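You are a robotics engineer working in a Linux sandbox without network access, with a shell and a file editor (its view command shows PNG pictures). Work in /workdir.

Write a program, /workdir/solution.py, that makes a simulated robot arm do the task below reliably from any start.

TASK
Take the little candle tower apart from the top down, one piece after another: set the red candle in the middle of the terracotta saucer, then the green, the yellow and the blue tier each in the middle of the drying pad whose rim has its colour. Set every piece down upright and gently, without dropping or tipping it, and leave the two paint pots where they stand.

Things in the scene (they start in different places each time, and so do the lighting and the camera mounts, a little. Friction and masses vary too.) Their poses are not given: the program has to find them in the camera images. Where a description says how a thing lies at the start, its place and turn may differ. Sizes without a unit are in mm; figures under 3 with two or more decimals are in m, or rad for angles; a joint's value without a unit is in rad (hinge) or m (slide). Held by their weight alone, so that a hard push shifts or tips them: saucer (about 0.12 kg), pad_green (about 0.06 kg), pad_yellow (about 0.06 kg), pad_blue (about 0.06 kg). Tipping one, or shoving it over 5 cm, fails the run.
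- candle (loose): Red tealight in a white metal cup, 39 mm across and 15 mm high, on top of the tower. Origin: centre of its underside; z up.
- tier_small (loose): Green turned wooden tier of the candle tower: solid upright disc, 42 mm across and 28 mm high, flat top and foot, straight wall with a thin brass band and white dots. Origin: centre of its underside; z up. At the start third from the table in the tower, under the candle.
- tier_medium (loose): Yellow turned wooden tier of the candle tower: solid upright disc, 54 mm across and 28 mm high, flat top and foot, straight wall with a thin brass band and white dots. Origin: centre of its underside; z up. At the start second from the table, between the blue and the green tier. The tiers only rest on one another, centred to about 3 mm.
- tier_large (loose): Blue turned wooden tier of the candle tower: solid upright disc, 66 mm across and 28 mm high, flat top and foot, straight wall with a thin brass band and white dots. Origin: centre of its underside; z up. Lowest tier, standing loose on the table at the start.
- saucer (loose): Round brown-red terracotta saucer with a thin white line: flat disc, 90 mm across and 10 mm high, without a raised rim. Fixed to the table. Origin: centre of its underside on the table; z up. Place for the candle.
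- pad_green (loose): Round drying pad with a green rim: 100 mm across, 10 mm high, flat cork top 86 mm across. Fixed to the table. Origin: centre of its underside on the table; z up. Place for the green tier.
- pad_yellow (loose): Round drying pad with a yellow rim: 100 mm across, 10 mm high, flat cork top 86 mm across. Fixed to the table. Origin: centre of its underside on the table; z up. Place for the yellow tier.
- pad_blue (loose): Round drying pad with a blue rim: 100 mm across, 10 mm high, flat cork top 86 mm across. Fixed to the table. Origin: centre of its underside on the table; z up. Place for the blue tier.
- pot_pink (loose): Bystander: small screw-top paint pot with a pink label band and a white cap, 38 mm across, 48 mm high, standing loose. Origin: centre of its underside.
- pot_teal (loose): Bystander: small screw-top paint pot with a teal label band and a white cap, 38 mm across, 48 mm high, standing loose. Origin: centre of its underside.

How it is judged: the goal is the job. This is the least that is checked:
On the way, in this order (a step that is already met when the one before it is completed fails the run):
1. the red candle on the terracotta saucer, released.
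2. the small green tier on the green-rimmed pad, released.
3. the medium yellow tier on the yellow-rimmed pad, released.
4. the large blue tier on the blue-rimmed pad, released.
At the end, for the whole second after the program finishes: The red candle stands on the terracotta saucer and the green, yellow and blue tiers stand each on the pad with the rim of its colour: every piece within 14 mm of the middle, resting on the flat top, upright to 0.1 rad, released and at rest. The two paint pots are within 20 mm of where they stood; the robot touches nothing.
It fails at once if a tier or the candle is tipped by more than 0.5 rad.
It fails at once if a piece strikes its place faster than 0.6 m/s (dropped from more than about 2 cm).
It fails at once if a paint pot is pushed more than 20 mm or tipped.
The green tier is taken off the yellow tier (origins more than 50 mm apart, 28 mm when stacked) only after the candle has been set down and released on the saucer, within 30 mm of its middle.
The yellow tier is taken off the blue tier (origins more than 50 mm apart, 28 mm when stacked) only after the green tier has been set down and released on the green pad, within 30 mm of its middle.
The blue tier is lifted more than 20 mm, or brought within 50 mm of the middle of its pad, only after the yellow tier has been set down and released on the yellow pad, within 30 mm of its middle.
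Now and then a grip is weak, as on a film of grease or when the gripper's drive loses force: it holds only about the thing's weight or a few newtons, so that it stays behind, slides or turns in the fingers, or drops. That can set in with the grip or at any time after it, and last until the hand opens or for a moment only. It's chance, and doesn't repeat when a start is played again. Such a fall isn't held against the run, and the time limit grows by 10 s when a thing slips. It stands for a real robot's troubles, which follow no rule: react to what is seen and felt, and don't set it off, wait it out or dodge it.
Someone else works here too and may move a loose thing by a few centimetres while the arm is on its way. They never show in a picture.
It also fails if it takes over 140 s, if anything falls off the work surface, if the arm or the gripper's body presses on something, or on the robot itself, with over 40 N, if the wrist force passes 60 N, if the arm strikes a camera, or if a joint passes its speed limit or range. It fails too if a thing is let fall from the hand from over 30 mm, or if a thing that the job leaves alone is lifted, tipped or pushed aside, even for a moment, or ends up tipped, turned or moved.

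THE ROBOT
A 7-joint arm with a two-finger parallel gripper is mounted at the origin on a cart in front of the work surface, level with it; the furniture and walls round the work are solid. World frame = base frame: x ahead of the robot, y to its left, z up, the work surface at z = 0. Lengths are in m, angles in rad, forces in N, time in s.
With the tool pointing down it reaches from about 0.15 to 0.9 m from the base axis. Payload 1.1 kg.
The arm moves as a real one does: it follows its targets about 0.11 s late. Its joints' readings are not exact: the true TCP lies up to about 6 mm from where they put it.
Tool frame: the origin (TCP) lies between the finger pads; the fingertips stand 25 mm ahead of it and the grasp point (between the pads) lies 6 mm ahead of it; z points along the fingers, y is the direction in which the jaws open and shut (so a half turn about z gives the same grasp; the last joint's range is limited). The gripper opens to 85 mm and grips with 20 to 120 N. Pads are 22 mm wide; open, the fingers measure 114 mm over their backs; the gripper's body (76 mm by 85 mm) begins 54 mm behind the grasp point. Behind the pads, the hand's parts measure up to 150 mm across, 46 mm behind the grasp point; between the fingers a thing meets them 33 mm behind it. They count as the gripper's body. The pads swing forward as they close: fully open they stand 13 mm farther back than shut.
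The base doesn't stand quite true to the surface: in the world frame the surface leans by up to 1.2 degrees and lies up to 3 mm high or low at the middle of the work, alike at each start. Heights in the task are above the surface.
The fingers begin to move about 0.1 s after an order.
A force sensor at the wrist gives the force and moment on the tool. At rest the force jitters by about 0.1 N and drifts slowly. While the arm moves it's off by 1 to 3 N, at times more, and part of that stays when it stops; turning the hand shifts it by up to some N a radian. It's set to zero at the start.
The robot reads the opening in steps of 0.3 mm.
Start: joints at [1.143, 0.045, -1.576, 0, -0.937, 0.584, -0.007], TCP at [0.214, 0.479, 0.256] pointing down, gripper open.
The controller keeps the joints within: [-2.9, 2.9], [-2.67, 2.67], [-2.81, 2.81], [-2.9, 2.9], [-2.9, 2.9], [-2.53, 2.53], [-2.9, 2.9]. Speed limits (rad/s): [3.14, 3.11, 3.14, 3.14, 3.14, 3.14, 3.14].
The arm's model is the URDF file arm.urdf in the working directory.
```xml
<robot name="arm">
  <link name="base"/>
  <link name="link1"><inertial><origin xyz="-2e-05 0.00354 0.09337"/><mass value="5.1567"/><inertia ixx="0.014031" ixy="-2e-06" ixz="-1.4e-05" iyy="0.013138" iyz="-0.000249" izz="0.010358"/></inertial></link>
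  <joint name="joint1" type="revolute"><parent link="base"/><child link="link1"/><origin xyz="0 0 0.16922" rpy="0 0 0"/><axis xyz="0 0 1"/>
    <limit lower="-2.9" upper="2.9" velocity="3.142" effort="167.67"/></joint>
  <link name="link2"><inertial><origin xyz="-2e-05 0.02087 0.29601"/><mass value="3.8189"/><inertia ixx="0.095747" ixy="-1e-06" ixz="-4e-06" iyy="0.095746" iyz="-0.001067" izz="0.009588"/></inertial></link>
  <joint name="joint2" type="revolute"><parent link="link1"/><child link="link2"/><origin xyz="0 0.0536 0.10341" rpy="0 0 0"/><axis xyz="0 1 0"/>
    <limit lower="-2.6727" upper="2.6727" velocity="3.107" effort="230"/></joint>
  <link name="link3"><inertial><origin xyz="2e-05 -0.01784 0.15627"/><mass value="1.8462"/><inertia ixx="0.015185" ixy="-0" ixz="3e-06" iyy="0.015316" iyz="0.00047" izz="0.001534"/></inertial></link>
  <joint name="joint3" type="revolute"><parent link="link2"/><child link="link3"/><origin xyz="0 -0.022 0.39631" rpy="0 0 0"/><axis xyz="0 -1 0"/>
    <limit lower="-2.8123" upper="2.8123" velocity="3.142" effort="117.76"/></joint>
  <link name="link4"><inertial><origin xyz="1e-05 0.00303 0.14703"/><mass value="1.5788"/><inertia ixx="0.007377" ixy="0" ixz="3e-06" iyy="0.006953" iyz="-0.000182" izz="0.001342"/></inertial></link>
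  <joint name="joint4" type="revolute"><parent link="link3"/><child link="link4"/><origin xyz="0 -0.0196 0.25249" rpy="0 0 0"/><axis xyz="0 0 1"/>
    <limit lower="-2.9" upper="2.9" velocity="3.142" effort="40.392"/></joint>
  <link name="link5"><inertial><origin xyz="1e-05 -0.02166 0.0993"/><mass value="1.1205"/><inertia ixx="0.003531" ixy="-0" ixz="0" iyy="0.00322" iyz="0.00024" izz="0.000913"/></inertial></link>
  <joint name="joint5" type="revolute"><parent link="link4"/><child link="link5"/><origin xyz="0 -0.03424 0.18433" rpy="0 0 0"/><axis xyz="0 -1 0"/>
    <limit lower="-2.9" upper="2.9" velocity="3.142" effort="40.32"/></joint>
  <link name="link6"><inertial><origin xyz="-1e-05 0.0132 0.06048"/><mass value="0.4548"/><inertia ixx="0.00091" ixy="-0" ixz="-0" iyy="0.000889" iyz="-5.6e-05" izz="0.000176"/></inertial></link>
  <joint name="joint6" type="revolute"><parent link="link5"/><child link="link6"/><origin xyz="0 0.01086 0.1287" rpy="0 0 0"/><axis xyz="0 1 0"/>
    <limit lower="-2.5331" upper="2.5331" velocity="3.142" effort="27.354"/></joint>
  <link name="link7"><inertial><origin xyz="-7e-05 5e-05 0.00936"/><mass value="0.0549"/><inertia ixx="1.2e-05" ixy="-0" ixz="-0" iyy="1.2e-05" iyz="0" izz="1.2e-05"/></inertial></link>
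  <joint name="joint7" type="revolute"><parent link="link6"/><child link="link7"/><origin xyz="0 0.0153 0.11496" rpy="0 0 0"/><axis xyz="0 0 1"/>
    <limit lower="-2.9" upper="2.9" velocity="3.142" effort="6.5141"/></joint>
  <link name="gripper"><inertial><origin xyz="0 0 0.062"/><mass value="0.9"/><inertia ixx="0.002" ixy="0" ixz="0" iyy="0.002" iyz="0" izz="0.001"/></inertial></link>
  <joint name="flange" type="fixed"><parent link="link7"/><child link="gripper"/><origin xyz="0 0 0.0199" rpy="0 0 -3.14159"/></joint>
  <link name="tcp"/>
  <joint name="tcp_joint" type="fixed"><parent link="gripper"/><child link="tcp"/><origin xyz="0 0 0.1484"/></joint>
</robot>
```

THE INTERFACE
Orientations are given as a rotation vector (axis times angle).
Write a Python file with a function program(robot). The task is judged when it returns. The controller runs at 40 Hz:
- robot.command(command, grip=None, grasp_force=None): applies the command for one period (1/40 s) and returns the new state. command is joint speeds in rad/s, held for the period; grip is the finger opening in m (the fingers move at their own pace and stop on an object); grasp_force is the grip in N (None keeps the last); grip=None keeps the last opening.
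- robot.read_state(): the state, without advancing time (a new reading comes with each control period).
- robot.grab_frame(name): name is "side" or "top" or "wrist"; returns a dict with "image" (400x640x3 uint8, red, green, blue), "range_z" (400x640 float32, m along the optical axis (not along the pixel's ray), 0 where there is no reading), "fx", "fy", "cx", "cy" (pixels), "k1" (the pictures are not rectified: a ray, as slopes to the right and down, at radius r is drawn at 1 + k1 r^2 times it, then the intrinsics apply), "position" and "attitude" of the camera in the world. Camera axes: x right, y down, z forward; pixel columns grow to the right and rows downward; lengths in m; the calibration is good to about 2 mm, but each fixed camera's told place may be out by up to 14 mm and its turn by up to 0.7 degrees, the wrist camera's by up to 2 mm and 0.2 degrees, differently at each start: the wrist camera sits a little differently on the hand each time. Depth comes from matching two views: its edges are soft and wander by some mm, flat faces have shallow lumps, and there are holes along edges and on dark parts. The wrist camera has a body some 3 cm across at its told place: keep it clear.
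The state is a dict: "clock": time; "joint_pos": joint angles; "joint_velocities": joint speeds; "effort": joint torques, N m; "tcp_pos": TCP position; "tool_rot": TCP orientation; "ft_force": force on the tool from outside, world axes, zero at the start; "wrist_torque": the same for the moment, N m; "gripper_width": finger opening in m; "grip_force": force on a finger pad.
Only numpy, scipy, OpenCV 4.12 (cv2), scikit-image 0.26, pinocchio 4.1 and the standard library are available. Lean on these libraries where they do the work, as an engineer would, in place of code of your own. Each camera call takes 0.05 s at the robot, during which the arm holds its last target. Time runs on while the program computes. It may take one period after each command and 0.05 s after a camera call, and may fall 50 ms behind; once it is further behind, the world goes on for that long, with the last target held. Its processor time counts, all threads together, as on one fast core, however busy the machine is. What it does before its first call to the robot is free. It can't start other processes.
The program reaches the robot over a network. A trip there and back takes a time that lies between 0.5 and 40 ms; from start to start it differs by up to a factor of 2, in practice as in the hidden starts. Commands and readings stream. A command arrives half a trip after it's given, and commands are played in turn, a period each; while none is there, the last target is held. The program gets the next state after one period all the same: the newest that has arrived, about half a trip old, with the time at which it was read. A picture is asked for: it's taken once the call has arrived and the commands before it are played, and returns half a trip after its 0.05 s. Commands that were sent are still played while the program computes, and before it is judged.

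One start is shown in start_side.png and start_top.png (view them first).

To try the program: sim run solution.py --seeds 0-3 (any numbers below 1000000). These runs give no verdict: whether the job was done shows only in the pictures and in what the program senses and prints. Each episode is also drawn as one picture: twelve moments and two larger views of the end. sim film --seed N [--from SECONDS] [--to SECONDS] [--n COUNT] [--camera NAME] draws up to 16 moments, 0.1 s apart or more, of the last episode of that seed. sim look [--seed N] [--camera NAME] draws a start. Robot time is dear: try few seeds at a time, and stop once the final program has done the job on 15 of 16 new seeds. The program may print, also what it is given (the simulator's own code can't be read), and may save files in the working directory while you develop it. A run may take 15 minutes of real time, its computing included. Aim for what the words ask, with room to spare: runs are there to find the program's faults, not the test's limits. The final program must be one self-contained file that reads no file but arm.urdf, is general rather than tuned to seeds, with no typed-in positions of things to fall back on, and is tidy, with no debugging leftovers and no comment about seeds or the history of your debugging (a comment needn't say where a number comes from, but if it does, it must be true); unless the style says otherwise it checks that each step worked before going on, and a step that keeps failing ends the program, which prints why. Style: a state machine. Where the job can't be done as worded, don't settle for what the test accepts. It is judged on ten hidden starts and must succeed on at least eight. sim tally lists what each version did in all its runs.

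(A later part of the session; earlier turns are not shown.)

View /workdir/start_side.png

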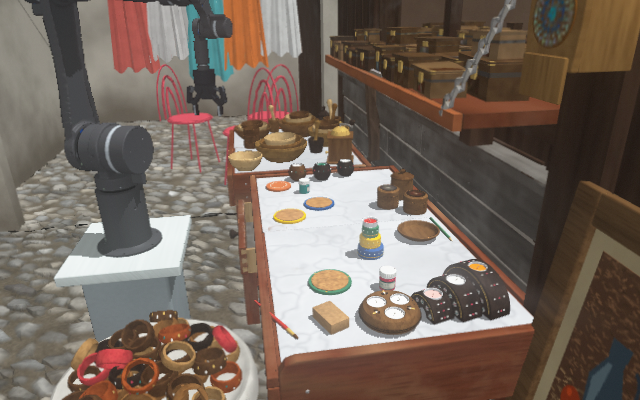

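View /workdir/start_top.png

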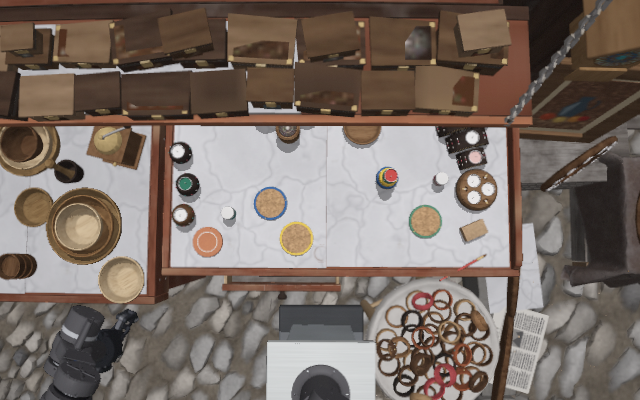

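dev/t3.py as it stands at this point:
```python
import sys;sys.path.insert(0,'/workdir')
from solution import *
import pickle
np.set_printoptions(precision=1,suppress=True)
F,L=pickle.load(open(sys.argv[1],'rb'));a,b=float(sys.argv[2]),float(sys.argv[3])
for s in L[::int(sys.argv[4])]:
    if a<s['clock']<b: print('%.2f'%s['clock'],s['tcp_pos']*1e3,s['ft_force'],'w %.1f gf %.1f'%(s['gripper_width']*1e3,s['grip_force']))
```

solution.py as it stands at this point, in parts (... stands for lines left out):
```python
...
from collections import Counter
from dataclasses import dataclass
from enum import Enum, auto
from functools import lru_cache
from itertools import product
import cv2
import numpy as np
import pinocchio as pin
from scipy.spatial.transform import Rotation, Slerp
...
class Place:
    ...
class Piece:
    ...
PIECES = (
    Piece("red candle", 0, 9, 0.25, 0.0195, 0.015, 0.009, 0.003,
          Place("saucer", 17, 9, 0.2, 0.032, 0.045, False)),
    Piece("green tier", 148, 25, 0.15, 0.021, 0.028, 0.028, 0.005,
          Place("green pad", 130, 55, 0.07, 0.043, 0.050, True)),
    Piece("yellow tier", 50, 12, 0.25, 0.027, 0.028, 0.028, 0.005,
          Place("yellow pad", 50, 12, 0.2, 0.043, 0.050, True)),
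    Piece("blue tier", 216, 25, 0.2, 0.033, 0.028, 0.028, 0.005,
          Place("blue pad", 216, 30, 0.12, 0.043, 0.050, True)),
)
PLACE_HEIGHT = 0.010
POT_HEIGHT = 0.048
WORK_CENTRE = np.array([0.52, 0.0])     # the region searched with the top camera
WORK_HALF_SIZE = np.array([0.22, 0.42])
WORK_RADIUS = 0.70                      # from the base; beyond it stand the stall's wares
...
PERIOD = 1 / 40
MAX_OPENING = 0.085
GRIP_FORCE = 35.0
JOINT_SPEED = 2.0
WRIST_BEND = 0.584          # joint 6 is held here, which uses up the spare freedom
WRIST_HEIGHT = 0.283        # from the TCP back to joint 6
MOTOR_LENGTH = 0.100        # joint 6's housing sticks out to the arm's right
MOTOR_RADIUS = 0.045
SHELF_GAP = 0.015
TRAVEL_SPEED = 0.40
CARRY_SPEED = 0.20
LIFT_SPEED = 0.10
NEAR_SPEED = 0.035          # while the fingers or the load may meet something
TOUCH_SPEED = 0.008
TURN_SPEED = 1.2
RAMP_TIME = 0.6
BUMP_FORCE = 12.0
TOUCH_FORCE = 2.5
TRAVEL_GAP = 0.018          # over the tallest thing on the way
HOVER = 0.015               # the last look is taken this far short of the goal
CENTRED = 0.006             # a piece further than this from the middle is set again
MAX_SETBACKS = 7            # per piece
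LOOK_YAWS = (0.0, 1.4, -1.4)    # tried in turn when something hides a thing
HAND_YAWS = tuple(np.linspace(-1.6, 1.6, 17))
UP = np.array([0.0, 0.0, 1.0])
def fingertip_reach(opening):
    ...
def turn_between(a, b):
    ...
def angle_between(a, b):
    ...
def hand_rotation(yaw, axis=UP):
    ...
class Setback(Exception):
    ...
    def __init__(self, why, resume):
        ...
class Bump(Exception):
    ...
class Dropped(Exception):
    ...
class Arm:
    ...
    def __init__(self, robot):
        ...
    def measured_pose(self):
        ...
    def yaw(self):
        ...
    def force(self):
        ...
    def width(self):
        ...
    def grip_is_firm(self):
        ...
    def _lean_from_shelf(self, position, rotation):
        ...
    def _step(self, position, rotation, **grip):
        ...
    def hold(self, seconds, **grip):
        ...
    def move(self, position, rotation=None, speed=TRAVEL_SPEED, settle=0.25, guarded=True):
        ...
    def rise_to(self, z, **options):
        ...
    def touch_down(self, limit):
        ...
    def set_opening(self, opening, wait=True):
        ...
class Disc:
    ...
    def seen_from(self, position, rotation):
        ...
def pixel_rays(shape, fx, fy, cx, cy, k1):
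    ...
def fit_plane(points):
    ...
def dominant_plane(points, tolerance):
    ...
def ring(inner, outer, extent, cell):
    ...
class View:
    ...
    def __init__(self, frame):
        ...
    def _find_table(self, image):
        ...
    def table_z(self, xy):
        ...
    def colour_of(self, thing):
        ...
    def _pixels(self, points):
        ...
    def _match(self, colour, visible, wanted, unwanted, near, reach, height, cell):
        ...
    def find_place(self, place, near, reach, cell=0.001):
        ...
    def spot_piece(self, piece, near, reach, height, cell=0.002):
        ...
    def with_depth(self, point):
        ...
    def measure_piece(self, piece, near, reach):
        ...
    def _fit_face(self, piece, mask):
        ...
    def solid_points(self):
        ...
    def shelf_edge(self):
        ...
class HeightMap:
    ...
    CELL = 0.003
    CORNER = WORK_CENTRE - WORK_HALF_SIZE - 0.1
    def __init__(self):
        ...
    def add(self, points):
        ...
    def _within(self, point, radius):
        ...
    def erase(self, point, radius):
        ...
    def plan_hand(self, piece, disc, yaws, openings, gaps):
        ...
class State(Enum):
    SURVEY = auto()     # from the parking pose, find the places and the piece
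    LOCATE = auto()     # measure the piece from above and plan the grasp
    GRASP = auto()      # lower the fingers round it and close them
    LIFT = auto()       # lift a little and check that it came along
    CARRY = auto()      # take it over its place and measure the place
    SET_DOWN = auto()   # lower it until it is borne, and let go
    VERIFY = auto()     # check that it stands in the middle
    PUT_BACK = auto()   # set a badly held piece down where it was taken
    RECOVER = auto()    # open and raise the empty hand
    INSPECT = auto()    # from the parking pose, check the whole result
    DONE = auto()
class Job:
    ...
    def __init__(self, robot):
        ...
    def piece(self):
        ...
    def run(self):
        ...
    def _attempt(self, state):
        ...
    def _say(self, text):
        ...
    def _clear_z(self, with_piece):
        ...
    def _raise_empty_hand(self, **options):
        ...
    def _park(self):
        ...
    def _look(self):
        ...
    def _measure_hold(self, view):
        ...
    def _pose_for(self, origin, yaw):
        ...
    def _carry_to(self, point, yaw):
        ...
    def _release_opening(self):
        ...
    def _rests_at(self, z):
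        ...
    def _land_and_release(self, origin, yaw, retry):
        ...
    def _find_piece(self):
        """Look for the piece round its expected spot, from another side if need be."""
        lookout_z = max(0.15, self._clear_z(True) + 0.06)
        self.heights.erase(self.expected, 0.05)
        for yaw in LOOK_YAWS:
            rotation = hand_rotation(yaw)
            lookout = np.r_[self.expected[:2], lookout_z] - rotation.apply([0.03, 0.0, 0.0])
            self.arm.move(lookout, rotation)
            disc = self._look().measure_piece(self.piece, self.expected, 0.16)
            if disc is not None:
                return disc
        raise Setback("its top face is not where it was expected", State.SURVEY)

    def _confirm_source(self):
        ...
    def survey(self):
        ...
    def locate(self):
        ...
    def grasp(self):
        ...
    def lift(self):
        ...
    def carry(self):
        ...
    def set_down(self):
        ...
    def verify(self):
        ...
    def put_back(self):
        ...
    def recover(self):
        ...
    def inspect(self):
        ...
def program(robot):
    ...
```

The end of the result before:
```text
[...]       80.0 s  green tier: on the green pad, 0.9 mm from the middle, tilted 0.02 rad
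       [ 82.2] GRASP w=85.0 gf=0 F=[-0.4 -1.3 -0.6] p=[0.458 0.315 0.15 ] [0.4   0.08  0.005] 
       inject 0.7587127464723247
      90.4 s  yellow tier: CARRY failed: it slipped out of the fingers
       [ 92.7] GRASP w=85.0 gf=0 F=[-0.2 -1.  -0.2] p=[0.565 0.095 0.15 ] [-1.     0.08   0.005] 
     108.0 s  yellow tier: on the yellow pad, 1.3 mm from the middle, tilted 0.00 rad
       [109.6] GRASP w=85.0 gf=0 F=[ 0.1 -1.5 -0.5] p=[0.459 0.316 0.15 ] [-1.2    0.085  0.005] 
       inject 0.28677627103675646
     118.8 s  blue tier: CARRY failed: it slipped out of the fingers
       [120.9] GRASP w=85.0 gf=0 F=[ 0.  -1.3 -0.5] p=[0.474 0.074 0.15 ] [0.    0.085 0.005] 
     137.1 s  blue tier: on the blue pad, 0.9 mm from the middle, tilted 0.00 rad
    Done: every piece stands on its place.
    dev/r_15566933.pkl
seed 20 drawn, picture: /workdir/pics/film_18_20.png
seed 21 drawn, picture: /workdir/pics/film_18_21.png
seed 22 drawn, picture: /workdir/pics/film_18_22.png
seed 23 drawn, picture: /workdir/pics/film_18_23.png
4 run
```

```bash
cd /workdir; cat > dev/show.py <<'E'
import sys,pickle,cv2,numpy as np
F,L=pickle.load(open(sys.argv[1],'rb'));a,b=float(sys.argv[2]),float(sys.argv[3])
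T=[cv2.putText(f['image'][...,::-1].copy(),'%d %.1f'%(i,f['state']['clock']),(5,20),0,.7,(0,255,255),2) for i,f in enumerate(F) if a<f['state']['clock']<b][:9]
T+=[T[0]*0]*(-len(T)%3)
cv2.imwrite('dev/a.png',np.vstack([np.hstack(T[k:k+3]) for k in range(0,len(T),3)]))
E
python dev/show.py dev/r_15522993.pkl 38 58; python dev/t3.py dev/r_15566933.pkl 55.5 59 4;python dev/t3.py dev/r_15566933.pkl 6 7.6 4; sim film --seed 22 --from 38.3 --to 39.9 --camera wrist; sim tally | tail -3
```

View /workdir/dev/a.png

```text
55.51 [462.4 -60.9  51.3] [-0.5 -0.1  0. ] w 67.9 gf 0.0
55.61 [462.5 -60.7  47.9] [ 0.5 -0.4 -0.3] w 67.9 gf 0.0
55.71 [462.6 -60.5  44.4] [ 0.7 -0.   0.8] w 67.9 gf 0.0
55.81 [462.7 -60.3  41. ] [ 0.1 -0.3  0.5] w 67.9 gf 0.0
55.91 [462.7 -60.1  37.5] [-0.2 -1.1 -0.8] w 67.9 gf 0.0
56.01 [462.7 -59.9  34.5] [-0.4 -0.9  0.1] w 67.9 gf 0.0
56.11 [462.6 -59.9  32.3] [-0.  -0.5  0.2] w 67.9 gf 0.0
56.21 [462.7 -59.8  31.4] [ 0.1 -0.7  0.1] w 67.9 gf 0.0
56.31 [462.9 -59.8  31.2] [-0.1 -0.5  0.2] w 67.9 gf 0.0
56.41 [462.9 -59.9  31.2] [-0.1 -0.3  0.2] w 67.9 gf 0.0
56.51 [462.9 -59.8  31.2] [ 0.2 -0.8  0.1] w 67.9 gf 0.0
56.67 [462.9 -59.8  31.2] [-0.  -0.4  0.1] w 67.9 gf 0.0
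56.77 [463.  -59.9  31.2] [ 0.  -0.5 -0. ] w 57.4 gf 0.0
56.88 [463.  -59.9  31.2] [-0.1 -0.8 -0.1] w 42.3 gf 0.0
56.98 [463.4 -59.9  31.4] [-2.6 -0.3 14.1] w 40.9 gf 36.1
57.08 [463.3 -59.9  31.2] [ 0.  -1.   0.3] w 40.9 gf 36.0
57.17 [463.3 -59.9  31.2] [ 0.  -0.9 -0.4] w 41.5 gf 11.4
57.27 [463.3 -59.9  31.2] [ 0.  -0.4 -0.3] w 41.5 gf 10.3
57.38 [463.3 -59.9  31.2] [-0.2 -0.8 -0.4] w 41.5 gf 10.2
57.48 [462.4 -59.8  31.1] [ 0.3 -0.9 -0. ] w 41.5 gf 10.3
57.58 [460.  -59.5  31.5] [ 0.2 -0.3 -1. ] w 41.5 gf 9.8
57.67 [459.6 -59.5  34.8] [-0.1 -1.1 -1.4] w 41.5 gf 9.8
57.77 [461.4 -59.8  39.6] [-0.2  0.2 -0.3] w 41.5 gf 9.8
57.88 [462.5 -59.9  43.3] [ 0.3 -0.6 -0.2] w 41.5 gf 9.8
57.98 [462.9 -60.   45.3] [-0.4 -0.4 -0.6] w 41.5 gf 9.8
58.08 [462.9 -60.   45.9] [ 0.2 -0.9 -0.3] w 41.5 gf 9.8
58.17 [462.8 -60.   46. ] [-0.2 -0.6 -0.4] w 41.5 gf 9.8
58.27 [462.8 -59.9  46. ] [-0.3 -0.5 -0.3] w 41.5 gf 9.8
58.51 [463.  -59.9  46.1] [ 0.1 -0.6 -0.4] w 41.5 gf 9.8
58.61 [463.  -59.9  46.1] [-0.  -0.8 -0.7] w 41.5 gf 9.8
58.71 [463.  -59.9  46.1] [-0.3 -0.8 -0.7] w 41.5 gf 9.8
58.81 [463.1 -59.9  46.1] [-0.6 -0.6 -0.2] w 41.5 gf 9.8
58.91 [465.7 -60.1  46.5] [-0.3 -1.   0. ] w 41.5 gf 10.1
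6.05 [490.5 317.4 111.4] [-2.1 -0.7 15.1] w 35.7 gf 33.7
6.15 [490.5 317.4 111.4] [-2.4 -1.2 12.8] w 35.7 gf 33.7
6.25 [490.4 317.3 111.2] [-0.  -0.8  0.8] w 35.7 gf 35.2
6.35 [490.4 317.2 111.1] [-0.2 -0.9  0.1] w 36.8 gf 7.2
6.45 [490.4 317.2 111.1] [-0.5 -0.8  0.3] w 37.1 gf 6.6
6.55 [490.4 317.2 111.1] [-0.3 -0.9  0.4] w 37.1 gf 6.6
6.65 [488.8 316.2 110.8] [-1.3 -0.6  0.8] w 37.1 gf 6.5
6.75 [487.8 315.6 112. ] [-0.3 -1.  -0.6] w 37.1 gf 6.5
6.85 [488.7 316.1 116.5] [-0.2 -0.5 -0.3] w 37.1 gf 6.5
6.95 [489.6 316.7 121.2] [ 0.3 -1.  -0.2] w 37.1 gf 6.5
7.05 [490.1 317.  124.2] [-0.2 -0.5 -0.4] w 37.1 gf 6.5
7.15 [490.2 317.1 125.6] [-0.3 -1.4  0. ] w 37.1 gf 6.5
7.25 [490.1 317.1 125.9] [-0.4 -0.9 -0.1] w 37.1 gf 6.5
7.35 [490.1 317.  125.9] [-0.6 -1.4 -0.3] w 37.1 gf 6.5
7.58 [490.2 317.1 126. ] [-0.2 -1.2 -0.4] w 37.1 gf 6.5
picture: /workdir/pics/part_0_22.png
version 4, dev/dbg.py: 4 runs, on seeds 0,14,16-17; peak wrist force 19 N, highest fall 0 mm, largest shift of a thing to be left alone 0 mm
version 5, dev/dbg_inj.py: 4 runs, on seeds 20-23; peak wrist force 18 N, highest fall 81 mm, largest shift of a thing to be left alone 0 mm
The program as it stands hasn't run.
```

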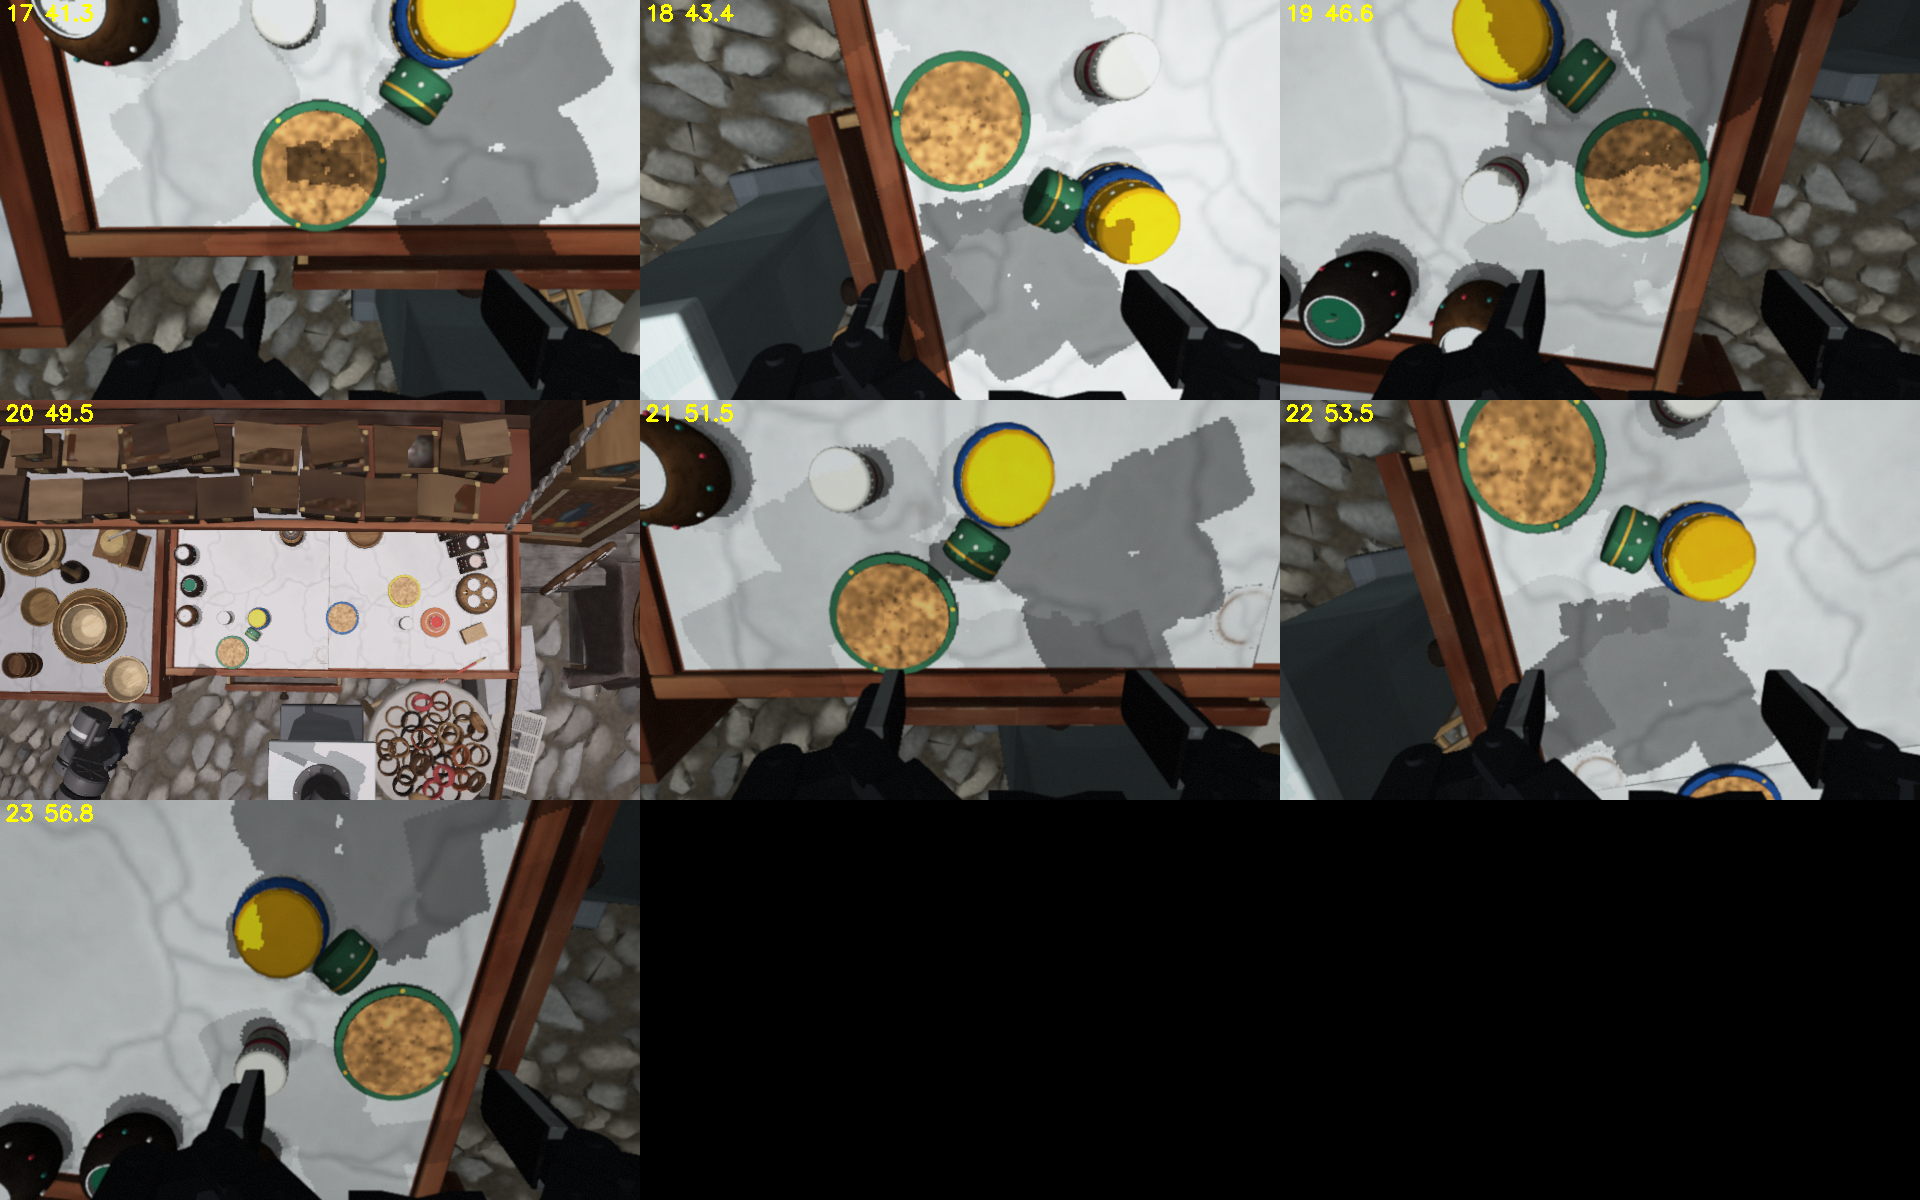

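```bash
cd /workdir; rm -f dev/r_*.pkl; sed -i 's/"its top face is not where it was expected"/"its top face is not seen; it has moved away or tipped over"/' solution.py; awk 'length>100{print FILENAME": "FNR}' solution.py; sed -n '430,800p' solution.py
```

```text
        middle = middle + recess * axis
        outline = self.eye + rays * ((middle - self.eye) @ axis / (rays @ axis))[:, None]
        basis = turn_between(UP, axis).as_matrix()[:, :2]
        outline_mm = (1000 * (outline - middle) @ basis).astype(np.float32)
        centre_mm, radius_mm = cv2.minEnclosingCircle(outline_mm)
        filled = cv2.contourArea(outline_mm) / (np.pi * radius_mm ** 2)
        if not -0.005 < radius_mm / 1000 - piece.radius < 0.002 or filled < 0.6:
            return None
        centre = middle + basis @ centre_mm / 1000
        return Disc(centre - (recess + piece.face_height) * axis, axis)

    def solid_points(self):
        """The points that lie on a surface, without those smeared across depth edges."""
        spread = cv2.morphologyEx(self.depth, cv2.MORPH_GRADIENT, np.ones((3, 3)))
        return self.points[::2, ::2][((spread < 0.004) & (self.depth > 0))[::2, ::2]]

    def shelf_edge(self):
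        """The least x of whatever overhangs the far side of the table."""
        x, y, z = self.points[self.depth > 0].T
        overhang = x[(x > WORK_CENTRE[0]) & (np.abs(y) < 0.35) & (z > 0.3) & (z < 0.7)]
        return np.percentile(overhang, 1) if len(overhang) > 200 else np.inf


class HeightMap:
    """The latest height seen at each spot of the table, to keep the hand clear of things."""

    CELL = 0.003
    CORNER = WORK_CENTRE - WORK_HALF_SIZE - 0.1

    def __init__(self):
        shape = np.round(2 * (WORK_CENTRE - self.CORNER) / self.CELL).astype(int)
        self.xy = self.CORNER + self.CELL * (np.dstack(np.indices(shape)) + 0.5)
        self.z = np.full(shape, -np.inf)

    def add(self, points):
        cells = np.floor((points[:, :2] - self.CORNER) / self.CELL).astype(int)
        inside = ((cells >= 0) & (cells < self.z.shape)).all(axis=1)
        cells = tuple(cells[inside].T)
        self.z[cells] = -np.inf
        np.maximum.at(self.z, cells, points[inside, 2].astype(float))

    def _within(self, point, radius):
        return np.linalg.norm(self.xy - point[:2], axis=2) < radius

    def erase(self, point, radius):
        self.z[self._within(point, radius)] = -np.inf

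    def plan_hand(self, piece, disc, yaws, openings, gaps):
        """Choose how the hand stands round a piece at `disc`.

        Returns the yaw, opening and fingertip gap that leave most room while staying
        near the first choice of each, or None if the hand fits no way.
        """
        nearby = self._within(disc.origin, 0.13) & np.isfinite(self.z)
        points = np.c_[self.xy[nearby], self.z[nearby]] - disc.origin
        x, y, z = turn_between(disc.axis, UP).apply(points).reshape(-1, 3).T
        others = (z > 0.001) & (np.hypot(x, y) > piece.radius + 0.005)
        x, y, z = x[others], y[others], z[others]

        best, best_score = None, -np.inf
        for yaw in yaws:
            cos, sin = np.cos(yaw), np.sin(yaw)
            across, along = np.abs(cos * x + sin * y), np.abs(cos * y - sin * x)
            for opening, gap in product(openings, gaps):
                room = 0.020
                # Fingers, knuckles and body: height above the tips and half sizes.
                for level, half_x, half_y in ((-0.001, 0.013, opening / 2 + 0.015),
                                              (0.035, 0.020, 0.075), (0.068, 0.043, 0.075)):
                    outside = np.maximum(across - half_x, along - half_y)
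                    room = outside[z > gap + level].min(initial=room)
                score = (room - 0.004 * abs(yaw - yaws[0])
                         - (openings[0] - opening) - 2 * (gap - gaps[0]))
                if room > 0.001 and score > best_score:
                    best, best_score = (yaw, opening, gap), score
        return best


# --------------------------------------------------------- the state machine

class State(Enum):
    SURVEY = auto()     # from the parking pose, find the places and the piece
    LOCATE = auto()     # measure the piece from above and plan the grasp
    GRASP = auto()      # lower the fingers round it and close them
    LIFT = auto()       # lift a little and check that it came along
    CARRY = auto()      # take it over its place and measure the place
    SET_DOWN = auto()   # lower it until it is borne, and let go
    VERIFY = auto()     # check that it stands in the middle
    PUT_BACK = auto()   # set a badly held piece down where it was taken
    RECOVER = auto()    # open and raise the empty hand
    INSPECT = auto()    # from the parking pose, check the whole result
    DONE = auto()


class Job:
    """Each state is a method that returns the next state or raises a Setback."""

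    def __init__(self, robot):
        self.robot = robot
        self.arm = Arm(robot)
        self.parking = self.arm.position, self.arm.rotation
        self.heights = HeightMap()
        self.todo = list(PIECES)
        self.setbacks = Counter()
        self.rechecked = set()
        self.places = {}        # the middle of each place's top
        self.table_z = 0.0      # the table's height and normal where it was last seen
        self.up = UP
        self.tower = None       # where the tower stands
        self.expected = None    # where the current piece is thought to be
        self.source = None      # its measured pose before the grasp
        self.grasp_plan = None
        self.in_hand = None     # its pose in the tool frame

    @property
    def piece(self):
        return self.todo[0]

    def run(self):
        state = State.SURVEY
        while state is not State.DONE:
            try:
                state = self._attempt(state)
            except Setback as setback:
                self._say(f"{state.name} failed: {setback}")
                self.setbacks[self.piece] += 1
                if self.setbacks[self.piece] >= MAX_SETBACKS:
                    print(f"Giving up on the {self.piece.name}: {setback}.")
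                    return
                state = setback.resume
        print("Done: every piece stands on its place.")

    def _attempt(self, state):
        try:
            return getattr(self, state.name.lower())()
        except Dropped:
            self.expected = self.arm.measured_pose()[0]
            raise Setback("it slipped out of the fingers", State.RECOVER) from None
        except Bump:
            if self.arm.held_width is None:
                resume = State.RECOVER
            else:
                resume = State.CARRY if state is State.SET_DOWN else State.PUT_BACK
            raise Setback("the hand bumped into something", resume) from None

    # ---- helpers

    def _say(self, text):
        print(f"{self.arm.state['clock']:6.1f} s  {self.piece.name}: {text}")

    def _clear_z(self, with_piece):
        """The height that clears the pots and what is left of the tower."""
        stack = sum(p.height for p in self.todo[0 if with_piece else 1:])
        return self.table_z + max(stack, POT_HEIGHT) + TRAVEL_GAP

    def _raise_empty_hand(self, **options):
        self.arm.rise_to(self._clear_z(True) + fingertip_reach(0), **options)

    def _park(self):
        if not np.allclose(self.arm.position, self.parking[0]):
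            self._raise_empty_hand(settle=0)
            self.arm.move(*self.parking, settle=0.1)

    def _look(self):
        """Take a wrist picture and add what isn't hand or load to the height map."""
        view = View(self.robot.grab_frame("wrist"))
        self.table_z, self.up = view.table_z(self.arm.position[:2]), view.up
        position, rotation = self.arm.measured_pose()
        points = view.solid_points()
        x, y, z = ((points - position) @ rotation.as_matrix()).T
        own_length = 0.030 if self.arm.held_width is None else 0.055
        self.heights.add(points[(np.abs(x) > 0.05) | (np.abs(y) > 0.085) | (z > own_length)])
        return view

    def _measure_hold(self, view):
        """Update the piece's pose in the hand. Returns how far it slid and turned."""
        position, rotation = self.arm.measured_pose()
        disc = view.measure_piece(self.piece, position, 0.03)
        if disc is None or np.linalg.norm(disc.origin - position) > 0.06:
            return 0.0, 0.0
        before, self.in_hand = self.in_hand, disc.seen_from(position, rotation)
        return (abs(self.in_hand.origin[2] - before.origin[2]),
                angle_between(self.in_hand.axis, before.axis))

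    def _pose_for(self, origin, yaw):
        """The tool pose that stands the held piece upright with its underside at `origin`."""
        rotation = hand_rotation(yaw, self.up)
        if angle_between(self.in_hand.axis, -UP) > 0.04:
            rotation = rotation * turn_between(self.in_hand.axis, -UP)
        return origin - rotation.apply(self.in_hand.origin), rotation

    def _carry_to(self, point, yaw):
        """Take the held piece over `point`, high enough to clear everything."""
        position, rotation = self._pose_for(np.r_[point[:2], self._clear_z(False)], yaw)
        self.arm.rise_to(position[2], settle=0)
        self.arm.move(position, rotation, speed=CARRY_SPEED)

    def _release_opening(self):
        return min(MAX_OPENING, 2 * self.piece.radius + 0.016)

    def _rests_at(self, z):
        """Whether the held piece's lowest point, as last seen, is down at height z."""
        position, rotation = self.arm.measured_pose()
        tilt = angle_between(rotation.apply(self.in_hand.axis), self.up)
        underside = position + rotation.apply(self.in_hand.origin)
        return underside[2] - self.piece.radius * np.sin(tilt) < z + 0.002

    def _land_and_release(self, origin, yaw, retry):
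        """Lower the piece by feel onto the surface at `origin`; open only once it is borne."""
        if not self._rests_at(origin[2]):
            self.arm.move(*self._pose_for(origin + 0.004 * UP, yaw), speed=NEAR_SPEED, settle=0.1)
            if not self.arm.touch_down(0.012):
                # In a weak grip the piece slides up the pads and little is felt.
                self._measure_hold(self._look())
                if not self._rests_at(origin[2]):
                    raise Setback("nothing was felt under it", retry)
        self.arm.set_opening(max(self.arm.width, self._release_opening()))
        self.expected = origin

    def _find_piece(self):
        """Look for the piece round its expected spot, from another side if need be."""
        lookout_z = max(0.15, self._clear_z(True) + 0.06)
        self.heights.erase(self.expected, 0.05)
        for yaw in LOOK_YAWS:
            rotation = hand_rotation(yaw)
            lookout = np.r_[self.expected[:2], lookout_z] - rotation.apply([0.03, 0.0, 0.0])
            self.arm.move(lookout, rotation)
            disc = self._look().measure_piece(self.piece, self.expected, 0.16)
            if disc is not None:
                return disc
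        raise Setback("its top face is not seen; it has moved away or tipped over", State.SURVEY)

    def _confirm_source(self):
        """Measure the piece again from close by; it must still be where it was."""
        disc = self._look().measure_piece(self.piece, self.source.origin, 0.005)
        if disc is None:
            raise Setback("it has moved", State.LOCATE)
        self.source.origin = disc.origin

    # ---- states

    def survey(self):
        self._park()
        top = View(self.robot.grab_frame("top"))
        if np.isinf(self.arm.shelf_x):
            side = View(self.robot.grab_frame("side"))
            edges = [x for x in (top.shelf_edge(), side.shelf_edge()) if np.isfinite(x)]
            self.arm.shelf_x = np.mean(edges) if edges else np.inf
        for piece in self.todo:
            found = top.find_place(piece.place, WORK_CENTRE, WORK_HALF_SIZE, cell=0.002)
            if found is not None:
                self.places[piece.place] = found
            elif piece.place not in self.places:
                raise Setback(f"the {piece.place.name} is not in sight", State.SURVEY)
        found = top.spot_piece(self.piece, WORK_CENTRE, WORK_HALF_SIZE, POT_HEIGHT)
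        if found is None:
            raise Setback("it is not in sight", State.SURVEY)
        self.expected = top.with_depth(found)
        self.heights = HeightMap()
        return State.LOCATE

    def locate(self):
        arm, piece = self.arm, self.piece
        self._raise_empty_hand(settle=0)
        arm.set_opening(MAX_OPENING, wait=False)
        disc = self._find_piece()
        if angle_between(disc.axis, self.up) < 0.06:
            disc.axis = self.up
        self.source, self.expected = disc, disc.origin
        if self.tower is None or disc.origin[2] > self.table_z + 0.02:
            self.tower = disc.origin

        openings = np.minimum(MAX_OPENING, 2 * piece.radius + np.array([0.026, 0.012]))
        gaps = np.arange(piece.tip_gap, piece.height - 0.007, 0.004)
        self.grasp_plan = self.heights.plan_hand(piece, disc, (0.0, *HAND_YAWS), openings, gaps)
        if self.grasp_plan is None:
            raise Setback("there is no room for the fingers round it", State.SURVEY)
        return State.GRASP

    def grasp(self):
        arm, piece, axis = self.arm, self.piece, self.source.axis
        yaw, opening, gap = self.grasp_plan
        rotation = hand_rotation(yaw, axis)
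        reach = fingertip_reach(2 * piece.radius)
        hover = self.source.origin + (piece.height + HOVER + reach) * axis
        arm.set_opening(opening, wait=False)
        arm.move(np.r_[hover[:2], max(hover[2], self._clear_z(True) + reach)], rotation,
                 speed=CARRY_SPEED, settle=0)
        arm.move(hover, speed=LIFT_SPEED)
        self._confirm_source()
        if self.heights.plan_hand(piece, self.source, [yaw], [opening], [gap]) is None:
            raise Setback("something is in the way of the fingers", State.LOCATE)
        arm.move(self.source.origin + (gap + reach) * axis, speed=NEAR_SPEED)
        self._confirm_source()

        arm.set_opening(0.0)
        if abs(arm.width - 2 * piece.radius) > 0.006:
            raise Setback(f"the fingers closed to {1000 * arm.width:.0f} mm", State.RECOVER)
        if not arm.grip_is_firm:
            raise Setback("the grip is weak", State.RECOVER)
        arm.held_width = arm.width
        self.in_hand = self.source.seen_from(*arm.measured_pose())
        self.heights.erase(self.source.origin, piece.radius + 0.008)
        return State.LIFT

    def lift(self):
        self.arm.move(self.arm.position + HOVER * UP, speed=NEAR_SPEED, settle=0.2)
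        slid, turned = self._measure_hold(self._look())
        if slid > 0.003 or turned > 0.15 or not self.arm.grip_is_firm:
            raise Setback("it is not held firmly", State.PUT_BACK)
        return State.CARRY

    def carry(self):
        place = self.piece.place
        for yaw in LOOK_YAWS:
            self._carry_to(self.places[place], yaw)
            view = self._look()
            self._measure_hold(view)
            found = view.find_place(place, self.places[place], 0.08)
            if found is not None:
                self.places[place] = found
                return State.SET_DOWN
        del self.places[place]
        raise Setback(f"the {place.name} is not where it was expected", State.PUT_BACK)

    def set_down(self):
        piece, place = self.piece, self.piece.place
        target = self.places[place]
        plan = self.heights.plan_hand(piece, Disc(target, self.up), (self.arm.yaw, *HAND_YAWS),
                                      [self._release_opening()], [piece.tip_gap])
        if plan is None:
            raise Setback(f"there is no room for the hand at the {place.name}", State.PUT_BACK)
        yaw = plan[0]
        self.arm.move(*self._pose_for(np.r_[target[:2], self._clear_z(False)], yaw),
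                      speed=LIFT_SPEED, settle=0)
        self.arm.move(*self._pose_for(target + HOVER * UP, yaw), speed=LIFT_SPEED)

        view = self._look()
        self._measure_hold(view)
        found = view.find_place(place, target, 0.03)
        if found is None or np.linalg.norm(found - target) > 0.008:
            raise Setback(f"the {place.name} has moved", State.CARRY)
        self.places[place] = found
        self._land_and_release(found, yaw, retry=State.CARRY)
        return State.VERIFY

    def verify(self):
        piece, target = self.piece, self.places[self.piece.place]
        self._raise_empty_hand()
        if np.linalg.norm(self.arm.position[:2] - target[:2]) > 0.03:
            self.arm.move(np.r_[target[:2], 0.15], hand_rotation(0.0))
        view = self._look()
        disc = view.measure_piece(piece, target, 0.10)
        middle = view.find_place(piece.place, target, 0.06)
        if disc is None or middle is None:
            raise Setback(f"it is not seen on the {piece.place.name}", State.SURVEY)
        self.places[piece.place], self.expected = middle, disc.origin
        off = np.linalg.norm((disc.origin - middle)[:2])
        tilt = angle_between(disc.axis, self.up)
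        result = f"{1000 * off:.1f} mm from the middle, tilted {tilt:.2f} rad"
        if off > CENTRED or tilt > 0.08 or abs(disc.origin[2] - middle[2]) > 0.005:
            raise Setback(f"it stands {result}", State.LOCATE)
        self._say(f"on the {piece.place.name}, {result}")
        if len(self.todo) == 1:
            return State.INSPECT
        self.todo.pop(0)
        self.expected = self.tower
        return State.LOCATE

    def put_back(self):
        yaw = self.grasp_plan[0]
        if np.linalg.norm((self.arm.position - self.source.origin)[:2]) > 0.015:
```

```bash
cd /workdir; sim run solution.py --seeds 100-107
```

```text
seed 100: ran (75.21 s, 0.13 s of it while the program computed)
  peaks (forces smoothed over 0.04 s; joint_speed as a share of its limit): {'wrist_N': 18.01, 'joint_speed': 0.28}
  printed:
      17.7 s  red candle: on the saucer, 0.6 mm from the middle, tilted 0.01 rad
      35.4 s  green tier: on the green pad, 1.3 mm from the middle, tilted 0.01 rad
      54.0 s  yellow tier: on the yellow pad, 1.2 mm from the middle, tilted 0.01 rad
      71.6 s  blue tier: on the blue pad, 1.0 mm from the middle, tilted 0.01 rad
    Done: every piece stands on its place.
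seed 101: ran (82.21 s, 0.17 s of it while the program computed)
  peaks (forces smoothed over 0.04 s; joint_speed as a share of its limit): {'wrist_N': 15.63, 'joint_speed': 0.26}
  printed:
      17.8 s  red candle: on the saucer, 1.0 mm from the middle, tilted 0.01 rad
      35.9 s  green tier: on the green pad, 1.4 mm from the middle, tilted 0.00 rad
      43.7 s  yellow tier: LIFT failed: it is not held firmly
      62.1 s  yellow tier: on the yellow pad, 0.8 mm from the middle, tilted 0.00 rad
      78.5 s  blue tier: on the blue pad, 1.2 mm from the middle, tilted 0.00 rad
    Done: every piece stands on its place.
seed 102: ran (72.24 s, 0.17 s of it while the program computed)
  peaks (forces smoothed over 0.04 s; joint_speed as a share of its limit): {'wrist_N': 16.49, 'joint_speed': 0.36}; upsets: ['saucer was moved 26 mm at 9.9 s']
  printed:
      18.5 s  red candle: on the saucer, 0.8 mm from the middle, tilted 0.02 rad
      35.4 s  green tier: on the green pad, 1.3 mm from the middle, tilted 0.01 rad
      52.1 s  yellow tier: on the yellow pad, 0.6 mm from the middle, tilted 0.00 rad
      69.1 s  blue tier: on the blue pad, 1.0 mm from the middle, tilted 0.00 rad
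    Done: every piece stands on its place.
seed 103: ran (78.56 s, 0.14 s of it while the program computed)
  peaks (forces smoothed over 0.04 s; joint_speed as a share of its limit): {'wrist_N': 19.86, 'joint_speed': 0.31}; upsets: ['saucer was moved 18 mm at 1.9 s']
  printed:
      17.4 s  red candle: on the saucer, 0.9 mm from the middle, tilted 0.01 rad
      33.5 s  green tier: on the green pad, 1.3 mm from the middle, tilted 0.00 rad
      49.8 s  yellow tier: on the yellow pad, 0.6 mm from the middle, tilted 0.00 rad
      57.2 s  blue tier: LIFT failed: it is not held firmly
      74.5 s  blue tier: on the blue pad, 1.0 mm from the middle, tilted 0.00 rad
    Done: every piece stands on its place.
seed 104: ran (73.6 s, 0.12 s of it while the program computed)
  peaks (forces smoothed over 0.04 s; joint_speed as a share of its limit): {'wrist_N': 15.51, 'joint_speed': 0.43}
  printed:
      17.7 s  red candle: on the saucer, 1.2 mm from the middle, tilted 0.00 rad
      35.0 s  green tier: on the green pad, 1.1 mm from the middle, tilted 0.01 rad
      52.1 s  yellow tier: on the yellow pad, 1.0 mm from the middle, tilted 0.00 rad
      70.4 s  blue tier: on the blue pad, 1.4 mm from the middle, tilted 0.00 rad
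    Done: every piece stands on its place.
seed 105: ran (69.46 s, 0.13 s of it while the program computed)
  peaks (forces smoothed over 0.04 s; joint_speed as a share of its limit): {'wrist_N': 17.85, 'joint_speed': 0.3}; upsets: ['saucer was moved 29 mm at 1.7 s']
  printed:
      17.9 s  red candle: on the saucer, 1.1 mm from the middle, tilted 0.00 rad
      33.8 s  green tier: on the green pad, 1.5 mm from the middle, tilted 0.00 rad
      49.6 s  yellow tier: on the yellow pad, 0.6 mm from the middle, tilted 0.00 rad
      65.8 s  blue tier: on the blue pad, 0.5 mm from the middle, tilted 0.00 rad
    Done: every piece stands on its place.
seed 106: ran (88.58 s, 0.14 s of it while the program computed)
  peaks (forces smoothed over 0.04 s; joint_speed as a share of its limit): {'wrist_N': 17.76, 'joint_speed': 0.27}
  printed:
      16.3 s  red candle: on the saucer, 0.7 mm from the middle, tilted 0.01 rad
      31.8 s  green tier: on the green pad, 0.8 mm from the middle, tilted 0.01 rad
      38.6 s  yellow tier: LIFT failed: it is not held firmly
      48.6 s  yellow tier: LIFT failed: it is not held firmly
      67.2 s  yellow tier: on the yellow pad, 0.6 mm from the middle, tilted 0.00 rad
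      84.8 s  blue tier: on the blue pad, 0.7 mm from the middle, tilted 0.00 rad
    Done: every piece stands on its place.
seed 107: ran (73.13 s, 0.12 s of it while the program computed)
  peaks (forces smoothed over 0.04 s; joint_speed as a share of its limit): {'wrist_N': 9.39, 'joint_speed': 0.42}
  printed:
      17.6 s  red candle: on the saucer, 2.0 mm from the middle, tilted 0.01 rad
      35.3 s  green tier: on the green pad, 1.0 mm from the middle, tilted 0.01 rad
      52.0 s  yellow tier: on the yellow pad, 0.7 mm from the middle, tilted 0.00 rad
      69.2 s  blue tier: on the blue pad, 0.8 mm from the middle, tilted 0.00 rad
    Done: every piece stands on its place.
seed 100 drawn, picture: /workdir/pics/film_26_100.png
seed 101 drawn, picture: /workdir/pics/film_26_101.png
seed 102 drawn, picture: /workdir/pics/film_26_102.png
seed 103 drawn, picture: /workdir/pics/film_26_103.png
seed 104 drawn, picture: /workdir/pics/film_26_104.png
seed 105 drawn, picture: /workdir/pics/film_26_105.png
seed 106 drawn, picture: /workdir/pics/film_26_106.png
seed 107 drawn, picture: /workdir/pics/film_26_107.png
8 run
```

```bash
cd /workdir; sim run solution.py --seeds 108-115; sim tally; python -c "
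import cv2,glob,numpy as np
I=[cv2.imread(sorted(glob.glob('pics/film_*_%d.png'%s))[-1])[790:990,720:1140] for s in range(100,116)]
cv2.imwrite('dev/a.png',np.vstack([np.hstack(I[k:k+4]) for k in range(0,16,4)]))"
```

View /workdir/dev/a.png

```text
seed 108: ran (92.23 s, 0.12 s of it while the program computed)
  peaks (forces smoothed over 0.04 s; joint_speed as a share of its limit): {'wrist_N': 13.03, 'joint_speed': 0.4}; upsets: ['saucer was moved 27 mm at 1.9 s']
  printed:
       8.5 s  red candle: LIFT failed: it is not held firmly
      27.6 s  red candle: on the saucer, 0.9 mm from the middle, tilted 0.00 rad
      34.6 s  green tier: LIFT failed: it is not held firmly
      53.6 s  green tier: VERIFY failed: it is not seen on the green pad
      71.7 s  green tier: VERIFY failed: it is not seen on the green pad
      77.6 s  green tier: GRASP failed: it has moved
      82.0 s  green tier: GRASP failed: it has moved
      86.4 s  green tier: GRASP failed: it has moved
      90.9 s  green tier: GRASP failed: it has moved
    Giving up on the green tier: it has moved.
seed 109: ran (91.63 s, 0.14 s of it while the program computed)
  peaks (forces smoothed over 0.04 s; joint_speed as a share of its limit): {'wrist_N': 18.73, 'joint_speed': 0.27}
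  printed:
       7.4 s  red candle: LIFT failed: it is not held firmly
      17.1 s  red candle: LIFT failed: it slipped out of the fingers
      34.7 s  red candle: on the saucer, 0.6 mm from the middle, tilted 0.01 rad
      52.8 s  green tier: on the green pad, 1.4 mm from the middle, tilted 0.01 rad
      71.0 s  yellow tier: on the yellow pad, 0.7 mm from the middle, tilted 0.00 rad
      88.0 s  blue tier: on the blue pad, 1.0 mm from the middle, tilted 0.00 rad
    Done: every piece stands on its place.
seed 110: ran (71.65 s, 0.12 s of it while the program computed)
  peaks (forces smoothed over 0.04 s; joint_speed as a share of its limit): {'wrist_N': 18.9, 'joint_speed': 0.34}
  printed:
      16.7 s  red candle: on the saucer, 1.7 mm from the middle, tilted 0.00 rad
      33.4 s  green tier: on the green pad, 0.9 mm from the middle, tilted 0.01 rad
      51.2 s  yellow tier: on the yellow pad, 0.7 mm from the middle, tilted 0.00 rad
      68.1 s  blue tier: on the blue pad, 1.0 mm from the middle, tilted 0.00 rad
    Done: every piece stands on its place.
seed 111: ran (80.72 s, 0.16 s of it while the program computed)
  peaks (forces smoothed over 0.04 s; joint_speed as a share of its limit): {'wrist_N': 17.47, 'joint_speed': 0.33}
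  printed:
       7.9 s  red candle: LIFT failed: it is not held firmly
      27.9 s  red candle: on the saucer, 0.5 mm from the middle, tilted 0.01 rad
      44.4 s  green tier: on the green pad, 0.7 mm from the middle, tilted 0.00 rad
      60.3 s  yellow tier: on the yellow pad, 2.0 mm from the middle, tilted 0.00 rad
      76.6 s  blue tier: on the blue pad, 1.3 mm from the middle, tilted 0.00 rad
    Done: every piece stands on its place.
seed 112: ran (74.19 s, 0.08 s of it while the program computed)
  peaks (forces smoothed over 0.04 s; joint_speed as a share of its limit): {'wrist_N': 16.78, 'joint_speed': 0.37}
  printed:
      18.9 s  red candle: on the saucer, 0.5 mm from the middle, tilted 0.01 rad
      35.2 s  green tier: on the green pad, 0.5 mm from the middle, tilted 0.01 rad
      53.0 s  yellow tier: on the yellow pad, 0.5 mm from the middle, tilted 0.00 rad
      70.4 s  blue tier: on the blue pad, 0.6 mm from the middle, tilted 0.00 rad
    Done: every piece stands on its place.
seed 113: ran (79.33 s, 0.14 s of it while the program computed)
  peaks (forces smoothed over 0.04 s; joint_speed as a share of its limit): {'wrist_N': 21.2, 'joint_speed': 0.32}
  printed:
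      17.5 s  red candle: on the saucer, 0.5 mm from the middle, tilted 0.01 rad
      24.8 s  green tier: LIFT failed: it is not held firmly
      41.7 s  green tier: on the green pad, 0.9 mm from the middle, tilted 0.00 rad
      57.2 s  yellow tier: on the yellow pad, 1.6 mm from the middle, tilted 0.00 rad
      75.0 s  blue tier: on the blue pad, 0.8 mm from the middle, tilted 0.00 rad
    Done: every piece stands on its place.
seed 114: ran (73.41 s, 0.13 s of it while the program computed)
  peaks (forces smoothed over 0.04 s; joint_speed as a share of its limit): {'wrist_N': 17.35, 'joint_speed': 0.42}
  printed:
      19.2 s  red candle: on the saucer, 1.5 mm from the middle, tilted 0.01 rad
      36.0 s  green tier: on the green pad, 0.7 mm from the middle, tilted 0.00 rad
      52.5 s  yellow tier: on the yellow pad, 0.1 mm from the middle, tilted 0.00 rad
      69.9 s  blue tier: on the blue pad, 1.2 mm from the middle, tilted 0.00 rad
    Done: every piece stands on its place.
seed 115: ran (82.53 s, 0.12 s of it while the program computed)
  peaks (forces smoothed over 0.04 s; joint_speed as a share of its limit): {'wrist_N': 17.77, 'joint_speed': 0.29}
  printed:
      16.6 s  red candle: on the saucer, 0.9 mm from the middle, tilted 0.00 rad
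      33.5 s  green tier: on the green pad, 0.8 mm from the middle, tilted 0.01 rad
      51.0 s  yellow tier: on the yellow pad, 1.0 mm from the middle, tilted 0.00 rad
      58.7 s  blue tier: LIFT failed: it is not held firmly
      78.7 s  blue tier: on the blue pad, 0.5 mm from the middle, tilted 0.00 rad
    Done: every piece stands on its place.
seed 108 drawn, picture: /workdir/pics/film_34_108.png
seed 109 drawn, picture: /workdir/pics/film_34_109.png
seed 110 drawn, picture: /workdir/pics/film_34_110.png
seed 111 drawn, picture: /workdir/pics/film_34_111.png
seed 112 drawn, picture: /workdir/pics/film_34_112.png
seed 113 drawn, picture: /workdir/pics/film_34_113.png
seed 114 drawn, picture: /workdir/pics/film_34_114.png
seed 115 drawn, picture: /workdir/pics/film_34_115.png
8 run
version 1, dev/grab.py: 6 runs, on seeds 0-5; peak wrist force 0 N, highest fall 0 mm, largest shift of a thing to be left alone 0 mm
version 2, dev/probe.py: 2 runs, on seeds 4,19; peak wrist force 13 N, highest fall 0 mm, largest shift of a thing to be left alone 0 mm
version 3, dev/dbg.py: 2 runs, on seeds 0,19; peak wrist force 15 N, highest fall 0 mm, largest shift of a thing to be left alone 0 mm
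version 4, dev/dbg.py: 4 runs, on seeds 0,14,16-17; peak wrist force 19 N, highest fall 0 mm, largest shift of a thing to be left alone 0 mm
version 5, dev/dbg_inj.py: 4 runs, on seeds 20-23; peak wrist force 18 N, highest fall 81 mm, largest shift of a thing to be left alone 0 mm
version 6, solution.py as it stands: 16 runs, on seeds 100-115; peak wrist force 21 N, highest fall 0 mm, largest shift of a thing to be left alone 0 mm
```

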